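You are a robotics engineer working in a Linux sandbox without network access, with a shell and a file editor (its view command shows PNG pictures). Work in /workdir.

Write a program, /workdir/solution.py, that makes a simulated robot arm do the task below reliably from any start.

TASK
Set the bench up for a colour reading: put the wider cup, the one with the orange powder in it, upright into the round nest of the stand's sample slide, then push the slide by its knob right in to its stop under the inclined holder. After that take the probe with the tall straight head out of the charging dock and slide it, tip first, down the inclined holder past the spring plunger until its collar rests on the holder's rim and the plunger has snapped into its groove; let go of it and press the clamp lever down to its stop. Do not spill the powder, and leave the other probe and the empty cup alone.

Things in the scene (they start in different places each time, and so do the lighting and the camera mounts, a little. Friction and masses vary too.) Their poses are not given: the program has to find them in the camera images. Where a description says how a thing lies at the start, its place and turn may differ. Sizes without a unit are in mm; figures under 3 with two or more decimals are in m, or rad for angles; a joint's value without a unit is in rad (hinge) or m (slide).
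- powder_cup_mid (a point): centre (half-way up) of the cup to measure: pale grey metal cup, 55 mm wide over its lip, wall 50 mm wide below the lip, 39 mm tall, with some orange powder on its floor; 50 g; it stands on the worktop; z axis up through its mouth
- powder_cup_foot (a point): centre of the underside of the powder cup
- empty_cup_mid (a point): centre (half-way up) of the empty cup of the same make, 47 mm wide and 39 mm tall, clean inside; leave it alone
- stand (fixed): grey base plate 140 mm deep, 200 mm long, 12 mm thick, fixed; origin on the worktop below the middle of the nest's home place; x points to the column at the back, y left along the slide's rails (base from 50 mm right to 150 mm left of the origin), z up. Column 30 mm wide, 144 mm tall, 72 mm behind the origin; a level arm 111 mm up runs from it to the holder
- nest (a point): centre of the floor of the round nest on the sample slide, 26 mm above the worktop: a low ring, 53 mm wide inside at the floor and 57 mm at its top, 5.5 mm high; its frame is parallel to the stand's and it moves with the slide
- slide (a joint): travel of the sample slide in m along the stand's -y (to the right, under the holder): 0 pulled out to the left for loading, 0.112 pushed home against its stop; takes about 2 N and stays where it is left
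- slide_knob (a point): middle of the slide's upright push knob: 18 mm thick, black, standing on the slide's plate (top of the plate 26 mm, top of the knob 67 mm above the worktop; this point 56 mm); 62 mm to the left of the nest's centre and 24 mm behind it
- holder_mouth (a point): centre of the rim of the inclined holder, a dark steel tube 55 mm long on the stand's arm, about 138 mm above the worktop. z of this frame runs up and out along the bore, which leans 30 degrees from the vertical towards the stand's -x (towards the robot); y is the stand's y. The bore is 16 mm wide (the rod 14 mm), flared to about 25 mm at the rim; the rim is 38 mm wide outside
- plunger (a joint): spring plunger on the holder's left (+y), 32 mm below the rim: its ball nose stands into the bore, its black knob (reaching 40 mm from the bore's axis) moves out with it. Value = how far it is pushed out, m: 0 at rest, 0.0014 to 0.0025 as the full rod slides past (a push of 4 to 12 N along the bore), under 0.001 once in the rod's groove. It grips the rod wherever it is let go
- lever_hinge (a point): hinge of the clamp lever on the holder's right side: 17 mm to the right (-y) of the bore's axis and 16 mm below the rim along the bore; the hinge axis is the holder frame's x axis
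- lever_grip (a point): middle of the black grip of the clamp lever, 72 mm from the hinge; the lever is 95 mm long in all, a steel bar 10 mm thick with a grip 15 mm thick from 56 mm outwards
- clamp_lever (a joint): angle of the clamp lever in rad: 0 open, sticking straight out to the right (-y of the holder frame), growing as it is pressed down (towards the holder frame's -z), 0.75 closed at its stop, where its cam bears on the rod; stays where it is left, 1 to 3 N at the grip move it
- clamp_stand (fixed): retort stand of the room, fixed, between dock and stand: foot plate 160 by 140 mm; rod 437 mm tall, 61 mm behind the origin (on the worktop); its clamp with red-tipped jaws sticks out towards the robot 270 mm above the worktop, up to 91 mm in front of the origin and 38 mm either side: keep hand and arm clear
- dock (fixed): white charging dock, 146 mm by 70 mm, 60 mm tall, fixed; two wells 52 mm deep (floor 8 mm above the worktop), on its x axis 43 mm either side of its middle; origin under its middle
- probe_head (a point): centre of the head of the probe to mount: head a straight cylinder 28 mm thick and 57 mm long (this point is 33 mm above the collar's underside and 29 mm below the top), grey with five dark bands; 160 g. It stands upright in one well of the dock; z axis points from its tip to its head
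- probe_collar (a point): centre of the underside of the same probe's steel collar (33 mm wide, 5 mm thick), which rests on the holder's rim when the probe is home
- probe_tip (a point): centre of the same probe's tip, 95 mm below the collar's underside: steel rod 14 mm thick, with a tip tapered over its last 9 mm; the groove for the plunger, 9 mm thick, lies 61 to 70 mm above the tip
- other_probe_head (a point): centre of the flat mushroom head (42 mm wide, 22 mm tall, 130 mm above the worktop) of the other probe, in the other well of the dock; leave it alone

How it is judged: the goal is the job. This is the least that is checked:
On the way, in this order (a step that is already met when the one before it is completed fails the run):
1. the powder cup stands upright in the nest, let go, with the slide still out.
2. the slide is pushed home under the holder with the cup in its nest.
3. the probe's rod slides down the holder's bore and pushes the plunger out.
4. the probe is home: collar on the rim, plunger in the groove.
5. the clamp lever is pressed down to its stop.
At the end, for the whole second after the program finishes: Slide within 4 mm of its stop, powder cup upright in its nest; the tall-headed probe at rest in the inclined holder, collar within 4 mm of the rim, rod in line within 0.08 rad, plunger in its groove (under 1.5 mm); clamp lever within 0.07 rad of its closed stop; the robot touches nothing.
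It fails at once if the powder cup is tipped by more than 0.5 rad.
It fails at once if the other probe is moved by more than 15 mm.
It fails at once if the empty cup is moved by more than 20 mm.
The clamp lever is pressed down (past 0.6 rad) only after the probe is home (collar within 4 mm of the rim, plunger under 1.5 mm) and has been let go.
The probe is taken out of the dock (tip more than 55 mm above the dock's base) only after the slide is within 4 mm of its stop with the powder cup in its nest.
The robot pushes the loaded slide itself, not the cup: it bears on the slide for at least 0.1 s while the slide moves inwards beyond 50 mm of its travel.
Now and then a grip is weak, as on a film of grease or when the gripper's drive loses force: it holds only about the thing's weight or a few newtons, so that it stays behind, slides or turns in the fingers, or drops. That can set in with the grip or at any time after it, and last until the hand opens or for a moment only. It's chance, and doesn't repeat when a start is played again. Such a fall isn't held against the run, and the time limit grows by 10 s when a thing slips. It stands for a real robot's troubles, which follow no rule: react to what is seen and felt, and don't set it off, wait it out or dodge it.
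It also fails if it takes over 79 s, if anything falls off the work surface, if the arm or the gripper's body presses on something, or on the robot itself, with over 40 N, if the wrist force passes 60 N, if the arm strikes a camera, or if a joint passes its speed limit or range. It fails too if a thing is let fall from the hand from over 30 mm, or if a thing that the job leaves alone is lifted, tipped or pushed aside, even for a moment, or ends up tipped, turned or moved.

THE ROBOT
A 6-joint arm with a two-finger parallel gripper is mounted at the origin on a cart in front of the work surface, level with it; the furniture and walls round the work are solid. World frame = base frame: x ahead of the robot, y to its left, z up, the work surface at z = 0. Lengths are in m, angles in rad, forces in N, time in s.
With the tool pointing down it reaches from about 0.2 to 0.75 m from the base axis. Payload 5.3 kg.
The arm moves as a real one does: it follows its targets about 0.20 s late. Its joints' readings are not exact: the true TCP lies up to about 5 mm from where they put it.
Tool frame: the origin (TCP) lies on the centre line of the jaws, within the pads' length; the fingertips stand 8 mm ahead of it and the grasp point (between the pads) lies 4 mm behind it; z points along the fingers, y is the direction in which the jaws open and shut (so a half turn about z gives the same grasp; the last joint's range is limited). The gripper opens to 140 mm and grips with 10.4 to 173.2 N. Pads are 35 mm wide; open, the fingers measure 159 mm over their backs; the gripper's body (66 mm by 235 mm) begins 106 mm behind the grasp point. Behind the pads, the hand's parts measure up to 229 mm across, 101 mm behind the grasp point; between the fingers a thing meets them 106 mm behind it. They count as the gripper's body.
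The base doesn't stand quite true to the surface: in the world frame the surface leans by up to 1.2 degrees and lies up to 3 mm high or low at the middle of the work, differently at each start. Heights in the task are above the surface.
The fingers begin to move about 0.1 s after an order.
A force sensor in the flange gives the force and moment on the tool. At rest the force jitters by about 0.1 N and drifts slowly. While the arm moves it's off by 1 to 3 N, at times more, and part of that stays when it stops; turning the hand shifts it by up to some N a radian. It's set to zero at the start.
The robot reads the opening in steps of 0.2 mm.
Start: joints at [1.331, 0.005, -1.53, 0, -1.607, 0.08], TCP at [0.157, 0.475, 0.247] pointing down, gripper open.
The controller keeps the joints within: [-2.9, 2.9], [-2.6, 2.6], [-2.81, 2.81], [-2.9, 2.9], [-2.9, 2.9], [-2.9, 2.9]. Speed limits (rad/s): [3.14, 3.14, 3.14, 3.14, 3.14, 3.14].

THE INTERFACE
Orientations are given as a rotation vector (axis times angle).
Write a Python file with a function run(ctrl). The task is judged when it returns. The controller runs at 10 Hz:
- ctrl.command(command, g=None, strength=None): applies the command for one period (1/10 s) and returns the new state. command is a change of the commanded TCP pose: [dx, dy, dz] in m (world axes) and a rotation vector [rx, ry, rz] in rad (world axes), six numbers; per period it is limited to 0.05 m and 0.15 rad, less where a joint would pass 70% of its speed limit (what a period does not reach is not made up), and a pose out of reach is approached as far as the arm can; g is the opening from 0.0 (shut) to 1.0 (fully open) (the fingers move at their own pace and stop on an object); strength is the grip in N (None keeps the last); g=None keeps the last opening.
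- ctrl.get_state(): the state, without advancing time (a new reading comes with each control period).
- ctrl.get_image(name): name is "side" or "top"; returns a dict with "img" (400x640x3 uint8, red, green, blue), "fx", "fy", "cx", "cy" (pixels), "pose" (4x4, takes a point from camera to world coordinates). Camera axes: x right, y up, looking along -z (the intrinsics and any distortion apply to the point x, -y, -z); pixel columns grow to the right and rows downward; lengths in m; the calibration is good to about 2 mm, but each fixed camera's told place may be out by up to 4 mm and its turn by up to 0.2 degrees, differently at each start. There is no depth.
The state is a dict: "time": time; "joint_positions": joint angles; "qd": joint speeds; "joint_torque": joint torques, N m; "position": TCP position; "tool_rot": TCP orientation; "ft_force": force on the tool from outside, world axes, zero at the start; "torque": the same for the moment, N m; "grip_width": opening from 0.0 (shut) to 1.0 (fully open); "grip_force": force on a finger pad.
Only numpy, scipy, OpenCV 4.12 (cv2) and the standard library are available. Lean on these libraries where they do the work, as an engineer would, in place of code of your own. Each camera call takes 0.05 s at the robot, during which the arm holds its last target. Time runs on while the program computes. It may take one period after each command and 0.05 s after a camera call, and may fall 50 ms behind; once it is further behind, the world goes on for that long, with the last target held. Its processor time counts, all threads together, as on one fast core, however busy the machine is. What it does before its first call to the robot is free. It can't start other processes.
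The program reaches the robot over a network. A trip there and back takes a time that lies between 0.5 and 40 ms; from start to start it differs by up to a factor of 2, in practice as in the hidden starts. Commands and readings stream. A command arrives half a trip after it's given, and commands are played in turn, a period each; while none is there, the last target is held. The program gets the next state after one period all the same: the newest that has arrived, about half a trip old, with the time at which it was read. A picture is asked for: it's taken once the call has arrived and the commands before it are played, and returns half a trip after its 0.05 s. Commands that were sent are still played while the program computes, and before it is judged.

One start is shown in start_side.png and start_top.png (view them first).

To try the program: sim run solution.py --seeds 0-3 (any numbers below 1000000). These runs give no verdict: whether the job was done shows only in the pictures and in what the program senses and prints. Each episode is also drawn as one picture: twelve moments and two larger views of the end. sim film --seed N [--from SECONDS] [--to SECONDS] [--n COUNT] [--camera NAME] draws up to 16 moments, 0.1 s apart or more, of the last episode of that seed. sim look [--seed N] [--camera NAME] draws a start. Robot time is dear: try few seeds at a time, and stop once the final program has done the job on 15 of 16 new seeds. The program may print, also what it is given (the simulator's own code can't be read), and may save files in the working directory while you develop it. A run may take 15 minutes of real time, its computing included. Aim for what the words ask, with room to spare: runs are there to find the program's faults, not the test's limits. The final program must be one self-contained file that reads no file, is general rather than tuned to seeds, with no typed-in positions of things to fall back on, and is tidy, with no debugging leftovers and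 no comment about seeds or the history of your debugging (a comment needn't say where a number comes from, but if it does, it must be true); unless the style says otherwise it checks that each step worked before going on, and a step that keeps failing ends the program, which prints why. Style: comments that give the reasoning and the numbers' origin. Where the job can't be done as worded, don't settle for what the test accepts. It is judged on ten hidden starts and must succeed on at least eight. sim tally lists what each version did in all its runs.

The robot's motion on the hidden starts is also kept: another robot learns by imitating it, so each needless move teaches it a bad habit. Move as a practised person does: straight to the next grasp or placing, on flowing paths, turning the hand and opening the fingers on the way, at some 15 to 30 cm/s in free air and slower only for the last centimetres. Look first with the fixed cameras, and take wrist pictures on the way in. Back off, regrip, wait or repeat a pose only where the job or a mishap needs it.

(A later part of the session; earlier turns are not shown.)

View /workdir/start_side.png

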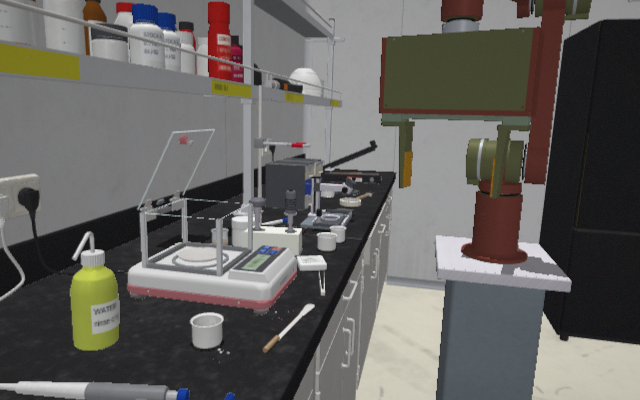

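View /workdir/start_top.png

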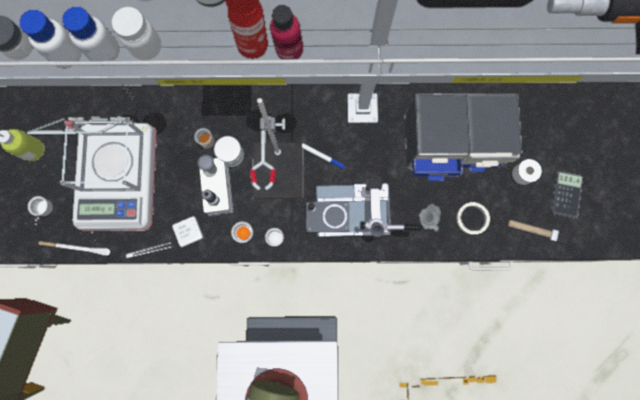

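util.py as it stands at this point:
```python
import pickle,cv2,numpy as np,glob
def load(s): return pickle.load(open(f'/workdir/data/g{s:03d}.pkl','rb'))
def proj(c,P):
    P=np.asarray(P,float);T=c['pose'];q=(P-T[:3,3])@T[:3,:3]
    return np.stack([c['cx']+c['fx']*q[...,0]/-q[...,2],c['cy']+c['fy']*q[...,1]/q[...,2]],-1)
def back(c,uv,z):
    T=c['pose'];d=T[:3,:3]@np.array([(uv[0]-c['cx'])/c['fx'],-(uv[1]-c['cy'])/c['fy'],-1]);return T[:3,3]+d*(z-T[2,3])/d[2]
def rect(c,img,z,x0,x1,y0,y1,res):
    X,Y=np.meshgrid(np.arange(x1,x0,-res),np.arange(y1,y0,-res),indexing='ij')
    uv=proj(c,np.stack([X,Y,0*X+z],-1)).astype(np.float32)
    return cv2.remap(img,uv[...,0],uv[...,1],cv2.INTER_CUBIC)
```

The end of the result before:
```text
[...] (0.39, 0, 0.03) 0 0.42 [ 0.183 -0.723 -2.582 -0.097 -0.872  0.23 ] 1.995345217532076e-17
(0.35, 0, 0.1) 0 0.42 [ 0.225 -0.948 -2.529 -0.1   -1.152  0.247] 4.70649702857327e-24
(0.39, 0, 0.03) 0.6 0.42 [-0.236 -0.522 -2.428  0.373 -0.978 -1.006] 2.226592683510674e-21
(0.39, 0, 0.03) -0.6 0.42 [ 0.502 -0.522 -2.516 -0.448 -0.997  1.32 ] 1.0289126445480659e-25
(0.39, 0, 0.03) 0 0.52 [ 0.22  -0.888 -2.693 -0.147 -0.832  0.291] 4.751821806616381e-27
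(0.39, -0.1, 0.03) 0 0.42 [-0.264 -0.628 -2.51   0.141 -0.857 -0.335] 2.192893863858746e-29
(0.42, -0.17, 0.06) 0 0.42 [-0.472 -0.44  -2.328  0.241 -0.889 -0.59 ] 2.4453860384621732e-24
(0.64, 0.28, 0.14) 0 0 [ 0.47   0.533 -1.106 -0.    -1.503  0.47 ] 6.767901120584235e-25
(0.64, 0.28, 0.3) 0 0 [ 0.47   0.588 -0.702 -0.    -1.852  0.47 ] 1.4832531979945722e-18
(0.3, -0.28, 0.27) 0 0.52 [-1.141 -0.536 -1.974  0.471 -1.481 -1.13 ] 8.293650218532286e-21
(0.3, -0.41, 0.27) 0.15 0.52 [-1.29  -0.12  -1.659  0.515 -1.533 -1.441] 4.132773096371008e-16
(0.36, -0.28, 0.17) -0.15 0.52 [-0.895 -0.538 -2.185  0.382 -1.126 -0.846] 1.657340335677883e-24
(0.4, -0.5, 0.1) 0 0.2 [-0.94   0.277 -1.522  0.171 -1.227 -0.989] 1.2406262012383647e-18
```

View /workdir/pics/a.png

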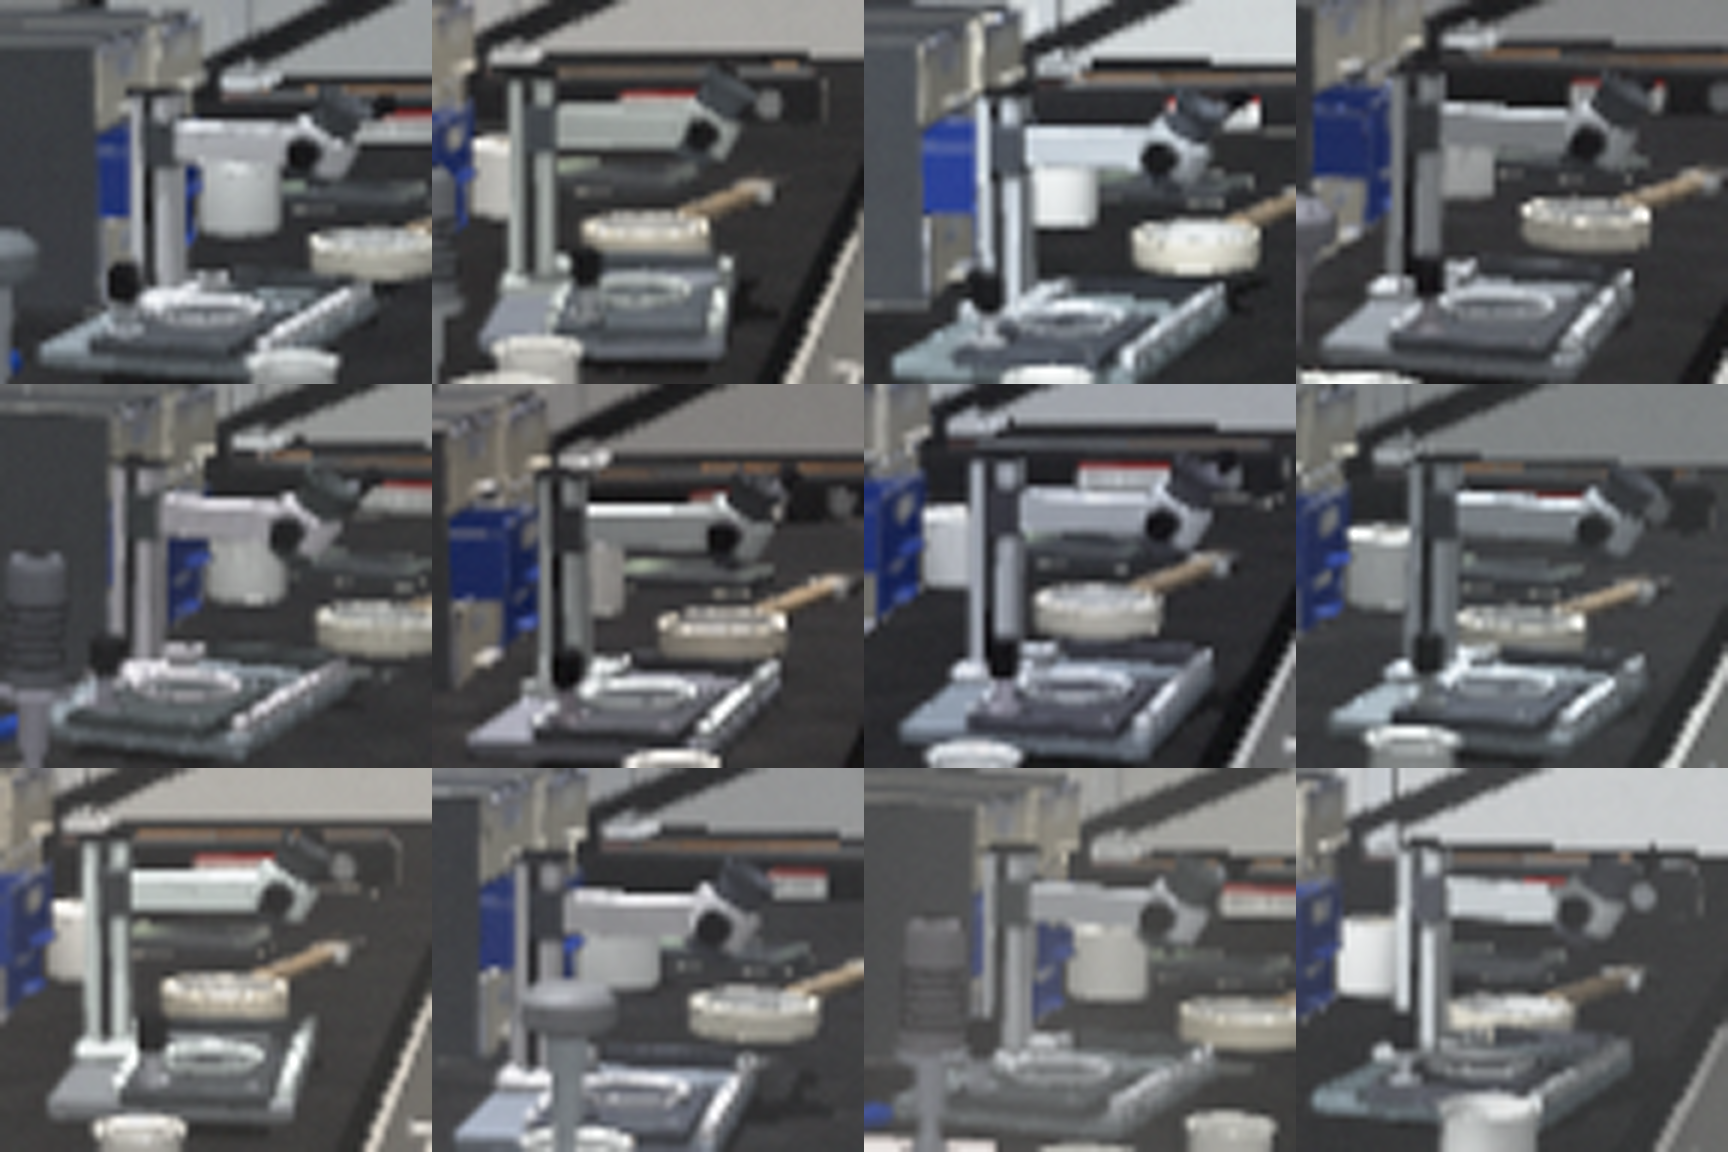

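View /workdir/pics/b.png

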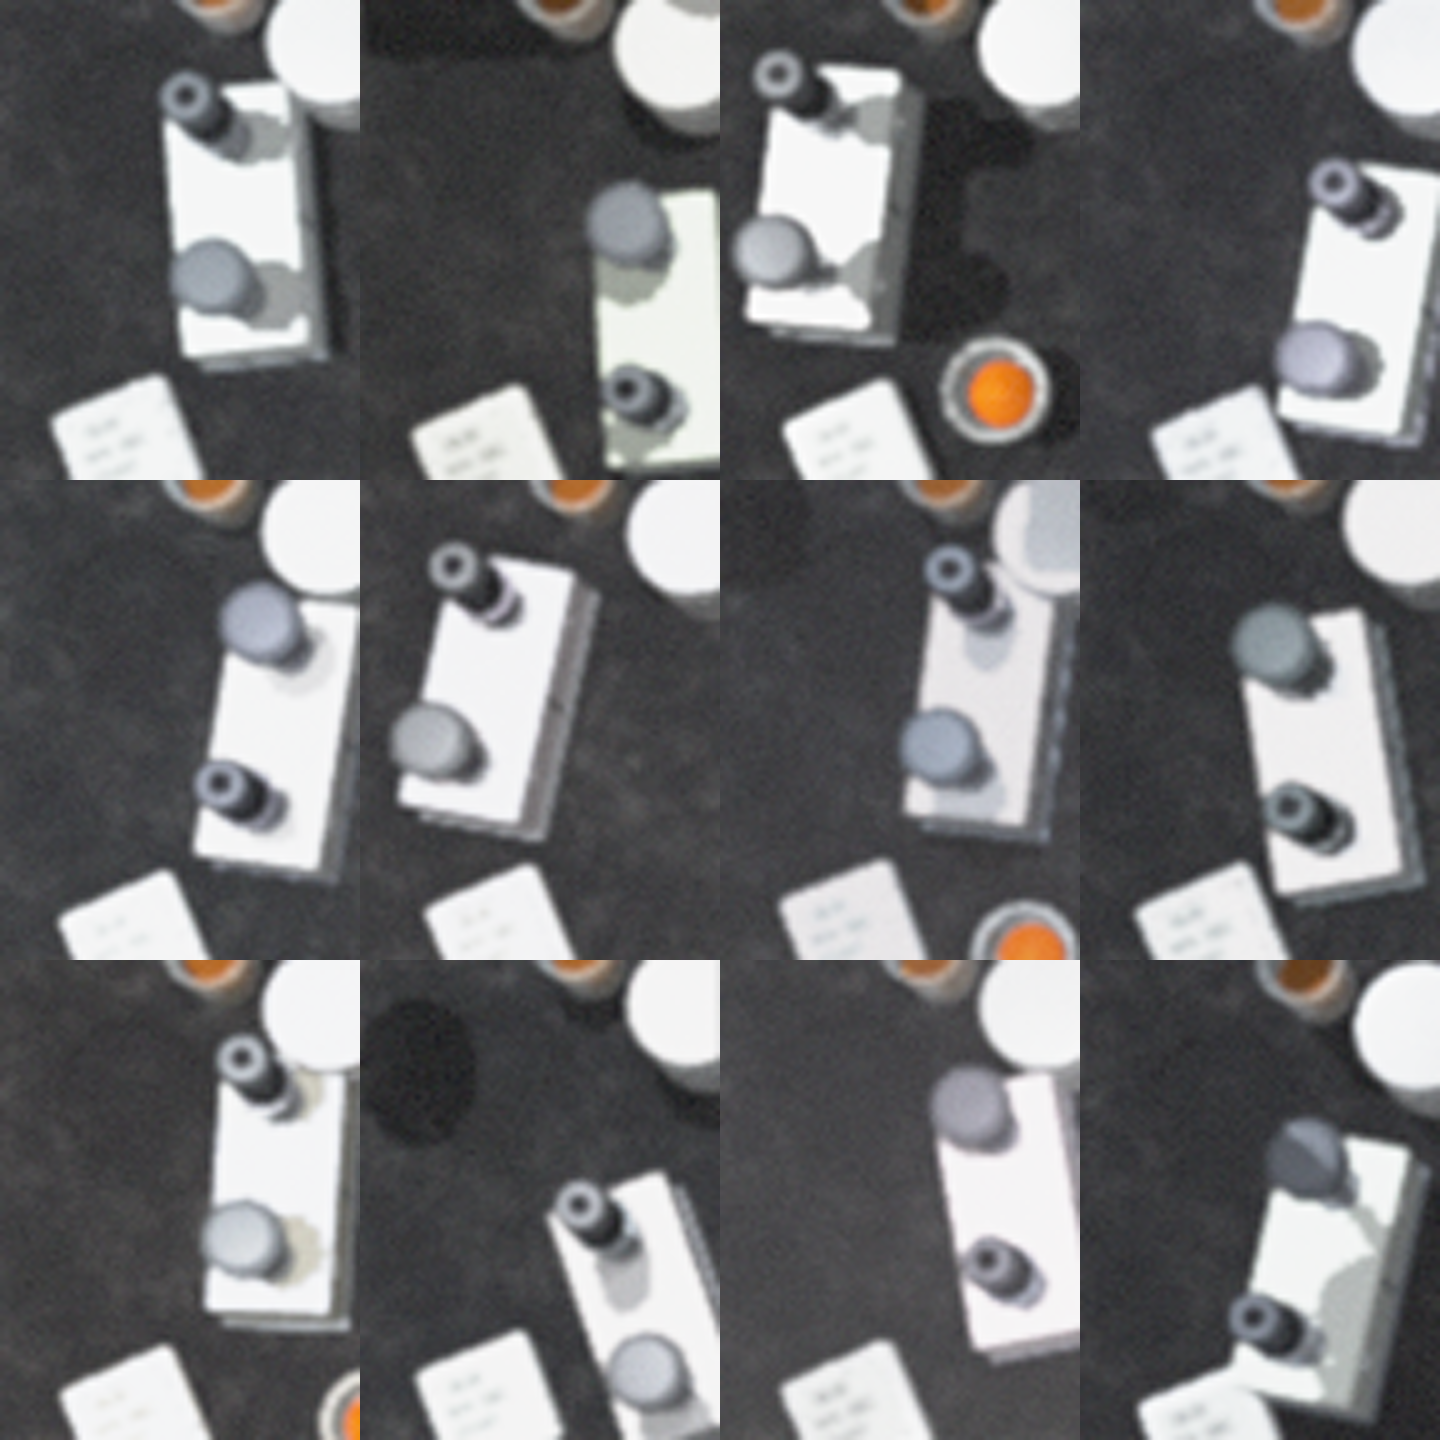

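```bash
cd /workdir; cat > p1.py <<'E'
"""Set the bench up for a colour reading: cup into the nest, slide home, probe into the holder, clamp shut.

The scene is measured once with the two fixed cameras. Their told poses and the arm's readings may
disagree by a centimetre, more than the nest or the bore forgive, so the cup and the probe are looked at
again in the hand, close to their goals, where the camera's error is the same for thing and goal. The
last millimetres are felt with the wrist sensor.

Units are m, rad, N and s. Sizes come from the task's description unless marked "pictures" (measured in
camera pictures of the bench) or "runs" (measured on the moving robot).
"""
import itertools

import cv2
import numpy as np
from scipy.ndimage import map_coordinates
from scipy.spatial.transform import Rotation

EX, EY, EZ = np.eye(3)

# Cups.
CUP_HEIGHT, CUP_LIP, EMPTY_LIP = 0.039, 0.0275, 0.0235

# Stand, in its own frame.
NEST_FLOOR, NEST_TOP, SLIDE_TRAVEL = 0.026, 0.0315, 0.112
KNOB, KNOB_RADIUS = np.array([0.024, 0.062, 0.056]), 0.009       # x and y count from the nest's centre
LEAN = np.radians(30)
MOUTH = np.array([-0.050, 0.0, 0.138])                           # x: pictures
HOLDER = Rotation.from_rotvec(-LEAN * EY).as_matrix()            # columns: the holder frame's axes
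HINGE, LEVER_ARM, LEVER_STOP = np.array([0.0, -0.017, -0.016]), 0.072, 0.75     # in the holder frame

# Dock and probe. Lengths along the probe count from the underside of its collar.
DOCK_TOP, WELL_OFFSET, WELL_FLOOR = 0.060, 0.043, 0.008
ROD_LENGTH, PROBE_TOP, HEAD_WIDTH = 0.095, 0.062, 0.028
COLLAR_IN_DOCK = WELL_FLOOR + ROD_LENGTH
CLAMP_HEIGHT = 0.270

# The part of the bench that is searched (x from, x to, y from, y to): what lies within the arm's reach.
BENCH = (0.30, 0.72, -0.50, 0.38)


class Failure(Exception):
    """A step did not work and cannot be put right."""


def unit(v):
    return v / np.linalg.norm(v, axis=-1, keepdims=True)


def yawed(yaw):
    return Rotation.from_rotvec(np.multiply.outer(yaw, EZ)).as_matrix()


def place(points, origin, yaw):
    """Points of a thing's own frame in the world; origin and yaw may be batches."""
    return points @ np.swapaxes(yawed(yaw), -1, -2) + np.asarray(origin)[..., None, :]


# ---------------------------------------------------------------------------------------------- seeing

class View:
    """One picture with its camera model."""
    ZOOM = 3        # cubic enlargement, so that linear lookups do not favour whole pixels

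    def __init__(self, shot, shift=(0.0, 0.0)):
        self.rgb = shot["img"].astype(np.float32)
        self.grey = self.rgb @ np.full(3, 1 / 3, np.float32)
        self.fine = cv2.resize(self.grey, None, fx=self.ZOOM, fy=self.ZOOM, interpolation=cv2.INTER_CUBIC)
        self.axes, self.eye = shot["pose"][:3, :3], shot["pose"][:3, 3]
        self.focal = np.array([-shot["fx"], shot["fy"]])
        self.centre = np.array([shot["cx"], shot["cy"]]) + shift

    def pixels(self, points):
        q = (points - self.eye) @ self.axes
        return self.centre + self.focal * q[..., :2] / q[..., 2:]

    def brightness(self, points):
        uv = (self.pixels(points) + 0.5) * self.ZOOM - 0.5
        return map_coordinates(self.fine, [uv[..., 1], uv[..., 0]], order=1, mode="nearest")

    def steps(self, edges):
        """Brightness steps across edges, whose rows are in turn a point inside and a point outside."""
        value = self.brightness(edges)
        return value[..., 0::2] - value[..., 1::2]

    def plan(self, image, z, cell=0.0025):
        """The bench at height z redrawn true to scale, and the world point of every cell."""
        x, y = np.meshgrid(np.arange(*BENCH[:2], cell), np.arange(*BENCH[2:], cell), indexing="ij")
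        points = np.dstack([x, y, np.full_like(x, z)])
        uv = self.pixels(points).astype(np.float32)
        return cv2.remap(image, uv[..., 0], uv[..., 1], cv2.INTER_LINEAR), points


# An edge is sampled about a pixel (2.7 mm in the top view) to either side.
HALF_EDGE = 0.0025


def pairs(points, outward):
    offset = HALF_EDGE * outward
    return np.stack([points - offset, points + offset], axis=-2).reshape(-1, 3)


def line(start, end, outward, count=10):
    """Straight edge; outward points to its dark side."""
    return pairs(np.linspace(start, end, count), np.asarray(outward, float))


def circle(centre, radius, sign=1, span=(-np.pi, np.pi), count=32, axes=(EX, EY)):
    """Round edge, bright inside for sign 1 and dark inside for sign -1."""
    angle = span[0] + (np.arange(count) + 0.5) / count * (span[1] - span[0])
    radial = np.outer(np.cos(angle), axes[0]) + np.outer(np.sin(angle), axes[1])
    return pairs(np.asarray(centre) + radius * radial, sign * radial)


def flanks(view, base, axis, radius, start, end, count):
    """The two outlines of a cylinder as the view sees it."""
    side = unit(np.cross(axis, base - view.eye))
    return np.vstack([line(base + start * axis + s * radius * side, base + end * axis + s * radius * side,
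                           s * side, count) for s in (1, -1)])


def vote(steps):
    """Mean edge evidence. The root keeps a few glaring edges from outvoting many faint ones."""
    return np.mean(steps / np.sqrt(np.abs(steps) + 10.0), axis=-1)


def search(score, start, reach, cells=5, rounds=6):
    """Maximise a batched score: a grid over start +- reach, then ever finer ones round the best cell."""
    best, reach = np.asarray(start, float), np.asarray(reach, float)
    for _ in range(rounds):
        trial = best + reach * np.array(list(itertools.product(np.linspace(-1, 1, cells), repeat=len(best))))
        value = score(trial)
        best, reach, cells = trial[np.argmax(value)], reach * min(1.2 / (cells - 1), 0.6), 3
    return best, value.max()


def match(image, points, template):
    """Where a template fits a plan best, and its correlation there."""
    result = cv2.matchTemplate(image, template.astype(np.float32), cv2.TM_CCOEFF_NORMED)
    row, col = np.unravel_index(np.argmax(result), result.shape)
    return points[row + template.shape[0] // 2, col + template.shape[1] // 2].copy(), result[row, col]


def patch(half, cell=0.0025):
    """x and y of a square template's cells."""
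    n = round(half / cell)
    return np.mgrid[-n:n + 1, -n:n + 1] * cell


def level(xy, z):
    xy = np.asarray(xy)
    return np.concatenate([xy, np.full(xy.shape[:-1] + (1,), z)], axis=-1)


def fit_lip(top, guess, reach, span=(-np.pi, np.pi)):
    """Centre of the powder cup's lip near a guess, at the guess's height, and the edge evidence."""
    lip = circle([0, 0, 0], CUP_LIP, span=span, count=48)
    xy, evidence = search(lambda p: vote(top.steps(lip + level(p, guess[2])[:, None])),
                          guess[:2], [reach, reach], cells=int(reach / 0.001) + 1)
    return level(xy, guess[2]), evidence


def find_powder_cup(top, floor):
    """Lip centre of the powder cup standing at the given height, or None.

    Orange blobs are only candidates, since a beaker and the finger pads are orange too: the cup is the
    one with a lip of the right size round it.
    """
    rgb, points = top.plan(top.rgb, floor + 0.005)
    red, green, blue = np.moveaxis(rgb, 2, 0)
    orange = (red - blue > 50) & (red > 1.3 * green) & (green > 1.4 * blue)
    count, labels, stats, _ = cv2.connectedComponentsWithStats(orange.astype(np.uint8))
    fits = [fit_lip(top, points[labels == i].mean(axis=0) + (CUP_HEIGHT - 0.005) * EZ, 0.010)
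            for i in range(1, count) if stats[i, cv2.CC_STAT_AREA] > 40]
    lip, evidence = max(fits, key=lambda fit: fit[1], default=(None, 0.0))
    print('cup',[(f[0].round(3),round(f[1],1)) for f in fits]) #DBG
    return lip if evidence > 4.0 else None


def find_empty_cup(top):
    """Lip centre of the empty cup: a pale disc of its size, with dark worktop all round."""
    image, points = top.plan(np.log(top.grey + 20), CUP_HEIGHT)
    radius = np.hypot(*patch(0.0325))
    lip, fit = match(image, points, radius < EMPTY_LIP)
    print('empty',lip.round(3),fit) #DBG
    return lip


def find_clamp(top):
    """Middle of the retort clamp's two red jaws."""
    image, points = top.plan(top.rgb[..., 0] - top.rgb[..., 1:].max(axis=2), CLAMP_HEIGHT)
    x, y = patch(0.05)
    middle, fit = match(image, points, (abs(x) < 0.016) & (abs(abs(y) - 0.024) < 0.006))    # pictures
    print('clamp',middle.round(3),fit) #DBG
    if fit < 0.5:
        raise Failure("the retort clamp was not found")
    return middle


def fit_ring(top, guess):
    """Centre of the nest's bright ring (27 to 33 mm in radius; pictures)."""
    ring = np.vstack([circle([0, 0, 0], 0.033), circle([0, 0, 0], 0.027, -1)])
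    xy, _ = search(lambda p: vote(top.steps(ring + level(p, guess[2])[:, None])), guess[:2], [0.004, 0.004])
    return level(xy, guess[2])


def find_stand(top, height):
    """The stand's origin, its yaw and the slide's travel, for a worktop at height(y)."""
    image, points = top.plan(top.grey, NEST_TOP)
    ring, fit = match(image, points, np.exp(-((np.hypot(*patch(0.04)) - 0.030) / 0.003) ** 2))
    if fit < 0.5:
        raise Failure("the nest was not found")
    floor = height(ring[1])
    nest = fit_ring(top, level(ring[:2], floor + NEST_TOP)) - NEST_TOP * EZ

    # The slide starts a little way in, so the ring leaves two things open: the yaw, which the rails and
    # the base's long edges give, and the travel, which the fixed edges across them give (all: pictures).
    along = np.vstack([line([0.085, 0.145, 0.012], [0.085, 0.06, 0.012], EX, 15),
                       line([-0.052, 0.145, 0.024], [-0.052, 0.03, 0.024], -EX, 20),
                       line([-0.042, 0.145, 0.024], [-0.042, 0.08, 0.024], EX, 10),
                       line([0.042, 0.145, 0.024], [0.042, 0.08, 0.024], -EX, 10),
                       line([-0.037, -0.035, 0.127], [-0.037, -0.068, 0.127], EX, 8),
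                       line([-0.047, -0.035, 0.124], [-0.047, -0.068, 0.124], -EX, 8)])
    across = np.vstack([line([0.055, 0.150, 0.012], [0.080, 0.150, 0.012], EY, 10),
                        line([0.0, 0.011, 0.121], [0.045, 0.011, 0.121], EY, 10),
                        line([0.0, -0.011, 0.121], [0.045, -0.011, 0.121], -EY, 10),
                        circle(MOUTH + HOLDER @ [0, 0.035, -0.032], 0.007, -1, count=10)])
    model = np.vstack([along, across])

    def origin(yaw, travel):
        return nest - (SLIDE_TRAVEL - travel)[..., None] * yawed(yaw)[..., 1]

    yaws = np.arange(-0.6, 0.6, 0.015)
    yaw = yaws[np.argmax(vote(top.steps(place(along, origin(yaws, np.zeros_like(yaws)), yaws))))]
    (yaw, travel), evidence = search(lambda p: vote(top.steps(place(model, origin(*p.T), p[:, 0]))),
                                     [yaw, 0.012], [0.03, 0.018], cells=13)
    print('stand',nest.round(4),round(yaw,3),round(travel,4),round(evidence,2),fit) #DBG
    if evidence < 2.0:
        raise Failure("the stand's rails were not found")
    return origin(yaw, np.array(travel)), yaw, travel


def find_dock(top, height):
    """The dock's origin and yaw, with the yaw chosen so that the tall probe stands on its +x side."""
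    image, points = top.plan(top.grey, DOCK_TOP)
    x, y = patch(0.085)

    def outline(yaw):
        u, v = x * np.cos(yaw) + y * np.sin(yaw), y * np.cos(yaw) - x * np.sin(yaw)
        return ((abs(u) < 0.073) & (abs(v) < 0.035)) * np.where(np.hypot(abs(u) - WELL_OFFSET, v) < 0.02, 0.4, 1)

    (middle, fit), yaw = max(((match(image, points, outline(a)), a) for a in np.arange(-0.8, 0.81, 0.1)),
                             key=lambda found: found[0][1])
    floor = height(middle[1])
    rim = np.vstack([line([-0.068, 0.035 * s, DOCK_TOP], [0.068, 0.035 * s, DOCK_TOP], s * EY, 24) for s in (1, -1)]
                    + [line([0.073 * s, -0.03, DOCK_TOP], [0.073 * s, 0.03, DOCK_TOP], s * EX, 14) for s in (1, -1)])
    pose, evidence = search(lambda p: vote(top.steps(place(rim, level(p[:, :2], floor), p[:, 2]))),
                            [*middle[:2], yaw], [0.012, 0.012, 0.15], cells=9)
    if fit < 0.4 or evidence < 3.0:
        raise Failure("the dock was not found")
    origin = level(pose[:2], floor)
    tops = [fit_probe_top(top, origin + yawed(a) @ [WELL_OFFSET, 0, COLLAR_IN_DOCK + PROBE_TOP])
            for a in (pose[2], pose[2] + np.pi)]
    tall = int(tops[1][1] > tops[0][1])
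    print('dock',pose.round(3),fit,round(evidence,1),[round(t[1],1) for t in tops],(tops[tall][0]-origin-yawed(pose[2]+tall*np.pi)@[.043,0,.165]).round(4)) #DBG
    return origin, pose[2] + tall * np.pi


def fit_probe_top(top, guess, reach=0.004):
    """The tall probe's top: a grey ring round a dark socket 10 mm wide (pictures), which the other lacks."""
    socket = circle([0, 0, 0], 0.005, -1, count=16)
    xy, evidence = search(lambda p: np.sort(top.steps(socket + level(p, guess[2])[:, None]))[:, :12].mean(axis=1),
                          guess[:2], [reach, reach], cells=int(reach / 0.0007) + 1)
    return level(xy, guess[2]), evidence


def side_offset(side, signed, unsigned):
    """By how much (x, z) a model must be moved to fit the side picture."""
    def score(p):
        move = np.insert(p, 1, 0.0, axis=1)[:, None]
        return vote(np.hstack([side.steps(signed + move), np.abs(side.steps(unsigned + move))]))
    (dx, dz), evidence = search(score, [0, 0], [0.016, 0.020], cells=21)
    print('side',round(dx,4),round(dz,4),round(evidence,1)) #DBG
    return np.array([dx, 0.0, dz])


def stand_side_offset(side, origin, yaw, travel):
    """Fit the black plunger and slide knobs, the pale level arm and the nest's ring (sizes: pictures)."""
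    nest = (SLIDE_TRAVEL - travel) * EY
    signed = np.vstack([circle(MOUTH + HOLDER @ [0, 0.038, -0.032], 0.009, -1, count=32, axes=(EX, EZ)),
                        circle(nest + KNOB, 0.010, -1, count=12, axes=(EX, EZ)),
                        line([-0.015, -0.011, 0.121], [0.045, -0.011, 0.121], EZ, 14),
                        line([-0.015, 0.011, 0.101], [0.045, 0.011, 0.101], -EZ, 14),
                        line(nest + [-0.015, 0.031, NEST_FLOOR], nest + [0.015, 0.031, NEST_FLOOR], -EZ, 8)])
    return side_offset(side, place(signed, origin, yaw), np.empty((0, 3)))


def dock_side_offset(side, origin, yaw):
    """Fit the two probes' outlines and the far edge of the dock's white top."""
    tall, other = place(np.array([[WELL_OFFSET, 0, 0], [-WELL_OFFSET, 0, 0]]), origin, yaw)
    crown = tall + (COLLAR_IN_DOCK + PROBE_TOP) * EZ
    outlines = np.vstack([flanks(side, tall, EZ, 0.014, 0.112, 0.160, 8), flanks(side, tall, EZ, 0.007, 0.066, 0.09, 5),
                          flanks(side, other, EZ, 0.021, 0.124, 0.136, 4), flanks(side, other, EZ, 0.007, 0.066, 0.10, 6),
                          line(crown + [-0.008, -0.01, 0], crown + [0.008, -0.01, 0], EZ, 8),
                          line(other + [-0.012, -0.015, 0.141], other + [0.012, -0.015, 0.141], EZ, 10)])
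    far = -np.sign(np.cos(yaw))
    rim = line([-0.068, far * 0.035, DOCK_TOP], [0.068, far * 0.035, DOCK_TOP], EZ, 24)
    return side_offset(side, place(rim, origin, yaw), outlines)


class Scene:
    """Where things stand at the start, in the top camera's idea of the world."""

    def __init__(self, top_shot, side_shot):
        top, side = View(top_shot), View(side_shot)

        # The worktop's lean of up to 1.2 degrees can put the stand 11 mm above or below the dock. The
        # side camera's own height error is the same for both, so the difference gives the slope along y.
        self.slope = 0.0
        stand, dock = find_stand(top, self.height), find_dock(top, self.height)
        rise = dock_side_offset(side, *dock)[2] - stand_side_offset(side, *stand)[2]
        self.slope = float(np.clip(rise / (dock[0][1] - stand[0][1]), -0.021, 0.021))
        print('slope',round(self.slope,4)) #DBG

        self.origin, self.yaw, self.travel = find_stand(top, self.height)
        self.dock, self.dock_yaw = find_dock(top, self.height)
        self.axes = Rotation.from_rotvec(self.slope * EX).as_matrix() @ yawed(self.yaw)
        self.holder = self.axes @ HOLDER
        self.mouth = self.origin + self.axes @ MOUTH
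        self.clamp, self.empty = find_clamp(top), find_empty_cup(top)

        # Shift the side picture's centre so that both cameras agree about the holder.
        offset = stand_side_offset(side, self.origin, self.yaw, self.travel)
        self.side_shift = side.pixels(self.mouth + offset) - side.pixels(self.mouth)
        self.top, self.side = top, side
        side.centre = side.centre + self.side_shift

    def height(self, y):
        return self.slope * y

    def nest(self, travel):
        return self.origin + self.axes @ [0, SLIDE_TRAVEL - travel, NEST_FLOOR]
E
cat > tp.py <<'E'
from util import *
import p1,time,sys
from p1 import *
ims=[]
for s in range(20):
    d=load(s);print('---',s);t=time.process_time()
    sc=Scene(d['top'][0],d['side'][0]);cup=find_powder_cup(sc.top,0)
    print('cpu',round(time.process_time()-t,2))
E
OMP_NUM_THREADS=1 python3 tp.py > o.txt; for k in stand dock side slope clamp empty cup cpu; do grep ^$k o.txt | awk -v k=$k '{ if(k=="stand"||k=="dock"){if(NR%2==0)print} else if(k=="side"){printf "%s | ",$0; if(NR%3==0)print ""} else if(k=="cpu"||k=="slope")printf "%s ",$2; else print}'; done
```

```text
stand [ 0.5253 -0.2303 -0.0021] -0.146 0.0033 8.62 0.82496023
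stand [ 0.4372 -0.263   0.0012] 0.094 0.0083 8.47 0.8825585
stand [ 0.5015 -0.205  -0.0028] -0.13 0.0097 8.59 0.83078814
stand [ 4.617e-01 -1.747e-01 -3.000e-04] -0.016 0.0074 8.93 0.85300076
stand [ 0.5314 -0.2181  0.0008] -0.127 0.0062 8.91 0.77897173
stand [ 0.4778 -0.232  -0.0035] -0.081 0.0094 8.83 0.8408085
stand [ 4.375e-01 -2.121e-01  1.000e-04] -0.053 0.0062 8.59 0.86839056
stand [ 0.4421 -0.2497 -0.0036] -0.099 0.0055 8.75 0.8145533
stand [ 0.4416 -0.2438  0.0013] 0.048 0.0026 9.22 0.8282669
stand [ 0.4924 -0.1797  0.0014] 0.052 0.0111 9.36 0.8836915
stand [ 0.5355 -0.2306 -0.0012] -0.112 0.0033 8.02 0.8384064
stand [ 0.4455 -0.2793  0.0019] -0.149 0.0083 8.15 0.71716213
stand [ 0.4569 -0.2716  0.0026] -0.117 0.0118 8.86 0.8152089
stand [ 5.289e-01 -2.075e-01 -2.000e-04] -0.086 0.0118 8.79 0.8330437
stand [ 0.4312 -0.2954  0.0016] 0.06 0.0003 9.13 0.8384809
stand [ 0.5225 -0.2054 -0.0025] -0.142 0.0085 8.4 0.8218924
stand [ 0.4729 -0.2681  0.0026] -0.06 0.0054 9.03 0.85661334
stand [ 0.5197 -0.2387 -0.0023] -0.06 0.0088 8.35 0.8102341
stand [ 0.4711 -0.2362 -0.0012] -0.138 0.0019 8.75 0.8011184
stand [ 0.4797 -0.1931 -0.0016] -0.142 0.006 8.81 0.8111987
dock [0.57  0.182 0.111] 0.7564222 7.8 [np.float32(75.0), np.float32(0.1)] [ 0.0002 -0.0013  0.    ]
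dock [0.51  0.148 0.064] 0.72700256 8.0 [np.float32(-0.3), np.float32(77.8)] [ 0.0013 -0.0002  0.    ]
dock [ 0.587  0.255 -0.134] 0.8301393 8.2 [np.float32(75.6), np.float32(-4.0)] [-0.0008 -0.0011  0.    ]
dock [ 0.528  0.159 -0.161] 0.7507485 9.2 [np.float32(79.2), np.float32(-3.0)] [-0.0017 -0.0009  0.    ]
dock [ 0.552  0.161 -0.169] 0.8090799 8.6 [np.float32(-1.4), np.float32(87.7)] [ 0.0027 -0.0004  0.    ]
dock [ 0.579  0.243 -0.214] 0.833053 8.1 [np.float32(84.3), np.float32(-0.6)] [-0.0004 -0.0018  0.    ]
dock [ 0.578  0.17  -0.079] 0.7852921 6.8 [np.float32(72.0), np.float32(0.2)] [-0.0002 -0.0014  0.    ]
dock [0.542 0.181 0.167] 0.7844919 8.7 [np.float32(-0.0), np.float32(64.6)] [-0.0025 -0.0025  0.    ]
dock [ 0.571  0.16  -0.07 ] 0.8020129 7.9 [np.float32(98.7), np.float32(-1.9)] [-0.0015  0.      0.    ]
dock [0.499 0.153 0.362] 0.6950234 7.9 [np.float32(91.8), np.float32(-1.4)] [ 0.0002 -0.0002  0.    ]
dock [0.553 0.152 0.165] 0.8106797 7.4 [np.float32(-1.1), np.float32(69.9)] [ 0.0014 -0.0011  0.    ]
dock [ 0.527  0.181 -0.2  ] 0.72919494 7.1 [np.float32(8.2), np.float32(69.1)] [-0.0019 -0.0007  0.    ]
dock [ 0.543  0.158 -0.193] 0.73843855 9.0 [np.float32(-0.8), np.float32(71.6)] [-0.0021  0.0006  0.    ]
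dock [ 0.533  0.184 -0.26 ] 0.7612244 7.6 [np.float32(-0.8), np.float32(64.5)] [ 0.0003 -0.0013  0.    ]
dock [0.554 0.172 0.115] 0.78415525 7.9 [np.float32(0.5), np.float32(79.5)] [-0.0009  0.0005  0.    ]
dock [ 0.553  0.153 -0.08 ] 0.8150029 7.6 [np.float32(-0.5), np.float32(76.1)] [-0.0005 -0.0023  0.    ]
dock [0.557 0.144 0.173] 0.82493025 7.5 [np.float32(-0.1), np.float32(87.6)] [-0.0013  0.0005  0.    ]
dock [0.568 0.197 0.339] 0.73052895 7.7 [np.float32(-0.0), np.float32(57.3)] [-0.0017 -0.003   0.    ]
dock [0.576 0.172 0.044] 0.7560469 7.4 [np.float32(-1.4), np.float32(79.0)] [-0.0038 -0.001   0.    ]
dock [ 0.518  0.16  -0.07 ] 0.7357923 8.5 [np.float32(-1.0), np.float32(58.8)] [-0.002  -0.0017  0.    ]
side -0.0049 -0.0004 5.9 | side -0.0024 -0.0052 6.4 | side -0.0026 -0.0031 6.4 | 
side 0.0003 0.0006 6.3 | side 0.0012 0.0029 6.5 | side 0.0013 0.0017 6.5 | 
side -0.0009 -0.0014 7.0 | side 0.002 -0.0091 7.7 | side 0.0015 -0.0064 7.7 | 
side 0.0001 0.0029 6.7 | side -0.002 0.0021 6.1 | side -0.0021 0.0024 6.1 | 
side 0.0074 -0.0025 5.5 | side 0.0068 -0.0008 6.1 | side 0.0069 -0.0015 6.1 | 
side -0.0013 0.0052 6.9 | side 0.0014 -0.0035 7.0 | side 0.0011 -0.0002 7.0 | 
side -0.0029 0.0029 7.0 | side -0.0027 0.003 7.6 | side -0.0027 0.0029 7.6 | 
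side -0.0029 0.0069 6.8 | side -0.0019 -0.0007 6.6 | side -0.002 0.0029 6.6 | 
side -0.0027 0.0038 6.0 | side -0.0008 0.0065 7.6 | side -0.0008 0.0052 7.6 | 
side -0.0014 -0.0108 5.7 | side 0.001 -0.0074 5.4 | side 0.001 -0.0087 5.4 | 
side 0.0004 -0.0003 5.2 | side 0.0021 -0.0029 4.7 | side 0.0018 -0.0017 4.7 | 
side 0.0118 -0.0044 4.9 | side 0.0135 -0.0005 6.8 | side 0.0135 -0.0023 6.8 | 
side 0.0003 -0.0003 6.8 | side 0.0018 0.0048 7.5 | side 0.002 0.0022 7.5 | 
side -0.0044 0.002 7.2 | side -0.0043 0.0014 6.8 | side -0.0042 0.0016 6.8 | 
side 0.0045 -0.0026 5.8 | side 0.0047 0.0005 7.0 | side 0.0048 -0.0011 7.0 | 
side -0.0032 0.0 6.5 | side -0.0026 -0.0057 6.7 | side -0.0032 -0.0031 6.7 | 
side 0.0007 0.0016 6.5 | side 0.0016 0.0067 6.9 | side 0.002 0.004 6.9 | 
side -0.0024 0.0097 5.7 | side 0.0 0.0044 7.0 | side -0.0001 0.0066 7.0 | 
side -0.0054 0.0026 5.7 | side -0.0013 -0.0001 6.9 | side -0.0016 0.0011 6.9 | 
side 0.0002 0.002 5.8 | side 0.0016 -0.0018 7.1 | side 0.0014 -0.0003 7.1 | 
0.0093 -0.0045 0.0137 0.0019 -0.0036 0.015 -0.0002 0.0143 -0.0053 -0.0077 0.0052 -0.0069 -0.0097 0.0012 -0.0054 0.0124 -0.0099 0.0098 0.0052 0.0084 clamp [0.55  0.008 0.27 ] 0.7745339
clamp [0.548 0.015 0.27 ] 0.7711675
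clamp [0.548 0.01  0.27 ] 0.7777143
clamp [0.54  0.008 0.27 ] 0.7647792
clamp [0.545 0.013 0.27 ] 0.76975095
clamp [0.545 0.005 0.27 ] 0.76735985
clamp [0.55 0.01 0.27] 0.77650106
clamp [0.545 0.008 0.27 ] 0.78271765
clamp [0.548 0.01  0.27 ] 0.7731325
clamp [0.555 0.015 0.27 ] 0.7677731
clamp [0.55 0.01 0.27] 0.7812943
clamp [0.538 0.013 0.27 ] 0.7682309
clamp [0.543 0.015 0.27 ] 0.7704835
clamp [0.55 0.01 0.27] 0.7797012
clamp [0.54  0.018 0.27 ] 0.77226555
clamp [0.545 0.01  0.27 ] 0.76879865
clamp [0.545 0.01  0.27 ] 0.7718287
clamp [0.543 0.008 0.27 ] 0.7697931
clamp [0.543 0.015 0.27 ] 0.7720502
clamp [0.545 0.013 0.27 ] 0.77309704
empty [ 0.443 -0.06   0.039] 0.90011007
empty [ 0.458 -0.067  0.039] 0.9141346
empty [ 0.475 -0.02   0.039] 0.8797865
empty [0.398 0.103 0.039] 0.91624147
empty [0.405 0.145 0.039] 0.8915799
empty [ 0.425 -0.022  0.039] 0.9170832
empty [0.45  0.    0.039] 0.91337043
empty [ 0.45  -0.047  0.039] 0.91641843
empty [ 0.443 -0.022  0.039] 0.91205853
empty [0.408 0.053 0.039] 0.90159917
empty [ 0.41  -0.07   0.039] 0.9287594
empty [0.453 0.055 0.039] 0.9188172
empty [0.478 0.083 0.039] 0.910708
empty [0.405 0.12  0.039] 0.91949654
empty [ 0.448 -0.032  0.039] 0.91530764
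empty [0.408 0.078 0.039] 0.91761863
empty [0.398 0.043 0.039] 0.9104749
empty [ 0.42  -0.017  0.039] 0.91911346
empty [0.418 0.005 0.039] 0.91505
empty [0.443 0.06  0.039] 0.9158172
cup [(array([0.433, 0.028, 0.039]), np.float32(9.8)), (array([0.708, 0.203, 0.039]), np.float32(5.9))]
cup [(array([0.458, 0.023, 0.039]), np.float32(9.6)), (array([0.698, 0.205, 0.039]), np.float32(5.7))]
cup [(array([0.48 , 0.166, 0.039]), np.float32(8.3)), (array([0.708, 0.205, 0.039]), np.float32(5.5))]
cup [(array([0.473, 0.069, 0.039]), np.float32(9.3)), (array([0.703, 0.2  , 0.039]), np.float32(5.5))]
cup [(array([0.474, 0.057, 0.039]), np.float32(10.1)), (array([0.699, 0.202, 0.039]), np.float32(5.6))]
cup [(array([0.427, 0.065, 0.039]), np.float32(9.6)), (array([0.705, 0.202, 0.039]), np.float32(5.5))]
cup [(array([0.435, 0.144, 0.039]), np.float32(8.4)), (array([0.705, 0.202, 0.039]), np.float32(4.7))]
cup [(array([0.444, 0.086, 0.039]), np.float32(9.1)), (array([0.707, 0.206, 0.039]), np.float32(5.5))]
cup [(array([0.439, 0.112, 0.039]), np.float32(9.6)), (array([0.703, 0.201, 0.039]), np.float32(5.5))]
cup [(array([ 0.485, -0.013,  0.039]), np.float32(9.6)), (array([0.708, 0.203, 0.039]), np.float32(5.3))]
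cup [(array([0.46 , 0.032, 0.039]), np.float32(9.2)), (array([0.703, 0.202, 0.039]), np.float32(5.0))]
cup [(array([ 0.41 , -0.112,  0.039]), np.float32(9.5)), (array([0.695, 0.2  , 0.039]), np.float32(4.9))]
cup [(array([ 0.51 , -0.115,  0.039]), np.float32(9.6)), (array([0.705, 0.206, 0.039]), np.float32(5.4))]
cup [(array([0.437, 0.027, 0.039]), np.float32(9.1)), (array([0.705, 0.203, 0.039]), np.float32(4.9))]
cup [(array([0.402, 0.134, 0.039]), np.float32(9.6)), (array([0.699, 0.207, 0.039]), np.float32(5.4))]
cup [(array([ 0.417, -0.054,  0.039]), np.float32(9.8)), (array([0.704, 0.206, 0.039]), np.float32(5.0))]
cup [(array([ 0.478, -0.002,  0.039]), np.float32(9.7)), (array([0.702, 0.2  , 0.039]), np.float32(5.9))]
cup [(array([0.446, 0.145, 0.039]), np.float32(8.1)), (array([0.701, 0.205, 0.039]), np.float32(4.7))]
cup [(array([0.411, 0.13 , 0.039]), np.float32(9.0)), (array([0.705, 0.208, 0.039]), np.float32(5.4))]
cup [(array([ 0.475, -0.039,  0.039]), np.float32(8.7)), (array([0.706, 0.209, 0.039]), np.float32(4.6))]
0.62 0.6 0.63 0.54 0.44 0.55 0.45 0.53 0.43 0.45 0.48 0.43 0.48 0.45 0.54 0.44 0.42 0.5 0.5 0.51
```

```bash
cd /workdir; sed -i '/#DBG/d; s/\[0.016, 0.020\], cells=21/[0.022, 0.022], cells=23/' p1.py
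cat > p2.py <<'E'


# ---------------------------------------------------------------------------------------------- moving

PERIOD, OPENING = 0.1, 0.140
FREE, ACCELERATION = 0.28, 0.7          # speed in free air, m/s; m/s2
TURN_RADIUS = 0.25                      # a turn of 1 rad is paced like this much travel


def pose(position, yaw, tilt):
    """The hand's pose as one vector. Yaw 0 has the jaws along y; tilt leans the wrist towards the robot."""
    return np.array([*position, yaw, tilt])


def attitude(yaw, tilt):
    """The tool's axes as columns; yaw and tilt may be batches."""
    angles = np.stack(np.broadcast_arrays(yaw, -np.asarray(tilt), np.pi), axis=-1)
    return Rotation.from_euler("ZYX", angles).as_matrix()


def timed(start, waypoints):
    """Poses a period apart along waypoints (pose, speed up to it, corner radius), from rest to rest."""
    weight = np.array([1, 1, 1, TURN_RADIUS, TURN_RADIUS])
    corners = [start * weight] + [w[0] * weight for w in waypoints]
    points, limits = [corners[0]], [0.0]

    def add(new, speed):
        points.extend(new)
        limits.extend([speed] * len(new))

    for i, (_, speed, radius) in enumerate(waypoints, 1):
        here = corners[i]
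        if i == len(waypoints):
            add(np.linspace(points[-1], here, 40)[1:], speed)
            break
        back, ahead = points[-1] - here, corners[i + 1] - here
        lengths = np.linalg.norm(back) + 1e-9, np.linalg.norm(ahead) + 1e-9
        radius = min(radius, 0.95 * lengths[0], 0.6 * lengths[1])
        entry, leave = here + back * radius / lengths[0], here + ahead * radius / lengths[1]
        add(np.linspace(points[-1], entry, 40)[1:], speed)
        bend = np.linalg.norm(back / lengths[0] + ahead / lengths[1]) + 1e-6
        t = np.linspace(0, 1, 20)[1:, None]
        add((1 - t) ** 2 * entry + 2 * t * (1 - t) * here + t ** 2 * leave,
            min(max(speed, waypoints[i][1]), np.sqrt(2 * ACCELERATION * radius / bend) + 0.01))
    points, speed = np.array(points), np.array(limits)
    gaps = np.linalg.norm(np.diff(points, axis=0), axis=1)
    speed[-1] = 0.0
    for i in range(len(gaps)):
        speed[i + 1] = min(speed[i + 1], np.sqrt(speed[i] ** 2 + 2 * ACCELERATION * gaps[i]))
    for i in reversed(range(len(gaps))):
        speed[i] = min(speed[i], np.sqrt(speed[i + 1] ** 2 + 2 * ACCELERATION * gaps[i]))
    times = np.r_[0, np.cumsum(2 * gaps / (speed[1:] + speed[:-1] + 1e-9))]
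    ticks = np.linspace(0, times[-1], max(int(np.ceil(times[-1] / PERIOD)), 1) + 1)[1:]
    return np.column_stack([np.interp(ticks, times, column) for column in points.T]) / weight


class Arm:
    def __init__(self, ctrl):
        self.ctrl, self.state = ctrl, ctrl.get_state()
        x_axis = self.axes[:, 0]
        self.target = pose(self.position, np.arctan2(x_axis[1], x_axis[0]), 0.0)
        self.ordered = Rotation.from_matrix(self.axes)

    position = property(lambda s: s.state["position"])
    axes = property(lambda s: Rotation.from_rotvec(s.state["tool_rot"]).as_matrix())
    width = property(lambda s: s.state["grip_width"] * OPENING)

    def step(self, target=None, width=None, strength=None):
        target = self.target if target is None else target
        turn = Rotation.from_matrix(attitude(*target[3:]))
        change = np.r_[target[:3] - self.target[:3], (turn * self.ordered.inv()).as_rotvec()]
        self.state = self.ctrl.command(change, None if width is None else width / OPENING, strength)
        self.target, self.ordered = target, turn

    def go(self, waypoints, width=None):
        for t in timed(self.target, waypoints):
            self.step(t, width)
E
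cat > dev.py <<'E'
import pickle,numpy as np,sys,traceback
class Log:
    def __init__(s,c): s.c=c;s.L=[];s.I=[];s.cmd=np.array(c.get_state()['position'])
    def get_state(s): return s.c.get_state()
    def command(s,c,g=None,strength=None):
        st=s.c.command(c,g,strength);s.cmd=s.cmd+c[:3]
        f=sys._getframe(2);n=[]
        while f is not None and len(n)<3: n.append(f.f_code.co_name);f=f.f_back
        s.L.append((s.cmd,st,g,'<'.join(n)));return st
    def get_image(s,n):
        i=s.c.get_image(n);s.I.append((len(s.L),n,i));return i
def wrap(fn,ctrl):
    l=Log(ctrl)
    try: fn(l)
    except Exception: print(traceback.format_exc())
    I=l.I+[(len(l.L),n,ctrl.get_image(n)) for n in('top','side')]
    key='%.5f'%l.I[0][2]['pose'][0,3];print('KEY',key)
    pickle.dump((l.L,I),open(f'/workdir/logs/k{key}.pkl','wb'))
E
mkdir -p logs
cat > go.sh <<'E'
#!/bin/bash
# go.sh file seeds
(cat $1; cat dev.py; echo '_run=run'; echo 'def run(ctrl): wrap(_run,ctrl)') > try.py
sim run try.py --seeds $2 $3 > log.txt; grep -v KEY log.txt
python3 - <<'P'
import re,os
for b in re.split(r'(?m)^(?=seed \d+:)',open('log.txt').read()):
    m=re.match(r'seed (\d+):',b);k=re.search(r'KEY (\S+)',b)
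    if m and k: os.rename(f'logs/k{k[1]}.pkl',f'logs/s{m[1]}.pkl')
P
E
chmod +x go.sh
cat > pl.py <<'E'
import pickle,sys,numpy as np
np.set_printoptions(precision=1,suppress=True,linewidth=200,floatmode='fixed',sign=' ')
L,I=pickle.load(open(f'logs/s{sys.argv[1]}.pkl','rb'));a,b=float(sys.argv[2]),float(sys.argv[3])
f=lambda v,w=6,p=1:' '.join(f'{x:{w}.{p}f}' for x in v)
for i,(c,s,g,n) in enumerate(L):
    if a<=s['time']<=b:
        print('%5.2f'%s['time'],f(s['position']*1e3),'|',f((c-s['position'])*1e3,5),'|',f(s['ft_force'],5),'|',f(s['torque'],5,2),'| %5.1f %4.1f'%(s['grip_width']*140,s['grip_force']),n,'PIC' if any(k==i+1 for k,_,_ in I) else '')
E
cat p1.py p2.py > a.py; cat >> a.py <<'E'
def run(ctrl):
    arm=Arm(ctrl);sc=Scene(ctrl.get_image('top'),ctrl.get_image('side'));lip=find_powder_cup(sc.top,0)
    def pics():
        ctrl.get_image('top');ctrl.get_image('side')
    def wait(n,**k):
        for i in range(n):arm.step(**k)
    def feel(d,v,lim,n):
        F0=arm.state['ft_force'].copy()
        for i in range(n):
            arm.step(arm.target+np.r_[d*v*.1,0,0])
            if -(arm.state['ft_force']-F0)@d>lim:break
        wait(6)
    T=.42;z=attitude(0,T)[:,2];lip[2]+=sc.height(lip[1]);g=lip+.012*z
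    arm.go([(pose(g-.11*z,0,T),FREE,.05),(pose(g-.06*z,0,T),.1,0)],.088);wait(5);pics()
    arm.go([(pose(g,0,T),.1,0)]);wait(3);pics();wait(8,width=0,strength=20);pics()
    n=sc.nest(sc.travel);d=n+CUP_HEIGHT*EZ+.012*z
    arm.go([(pose(g+.085*EZ,0,T),.2,.03),(pose(d+.06*EZ,0,T),.2,.02),(pose(d+.018*EZ,0,T),.1,0)]);wait(5);pics()
    feel(-EZ,.012,3,30);pics();wait(5,width=.075)
    k=n+sc.axes@(KNOB-NEST_FLOOR*EZ);ey=sc.axes[:,1]
    arm.go([(pose(d+.07*EZ,0,T),.2,.02),(pose(k+.045*ey+.05*EZ,sc.yaw,T),.2,0)]);wait(3,width=0);pics()
    arm.go([(pose(k+.04*ey,sc.yaw,T),.1,.01),(pose(k+ey*(.035-SLIDE_TRAVEL+sc.travel),sc.yaw,0),.08,0)]);wait(3)
    feel(-ey,.012,8,30);pics()
    arm.go([(arm.target+np.r_[.02*ey,0,0],.1,.01),(pose([.42,-.15,.22],0,0),.2,.05),(pose([.42,.1,.25],-.5,0),.2,0)],.06)
    p=sc.dock+yawed(sc.dock_yaw)@[WELL_OFFSET,0,COLLAR_IN_DOCK+.026]
    arm.go([(pose(p+.1*EZ,-.5,0),.2,.03),(pose(p+.06*EZ,-.5,0),.1,0)]);wait(4);pics()
    arm.go([(pose(p,-.5,0),.1,0)]);wait(4);wait(8,width=0,strength=12);pics();wait(5,strength=40)
    b=sc.holder[:,2];m=sc.mouth+b*(.026+.095)
    arm.go([(pose(p+.06*EZ,-.5,0),.08,.01),(pose(p+.15*EZ,-.5,0),.2,.04),(pose([.42,.1,.29],-.3,.1),.2,.05),(pose(m+.05*b,sc.yaw,LEAN),.25,.03),(pose(m+.02*b,sc.yaw,LEAN),.1,0)]);wait(5);pics()
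    feel(-b,.015,3,30);pics()
E
./go.sh a.py 1 --film; python3 pl.py 1 2.5 60
```

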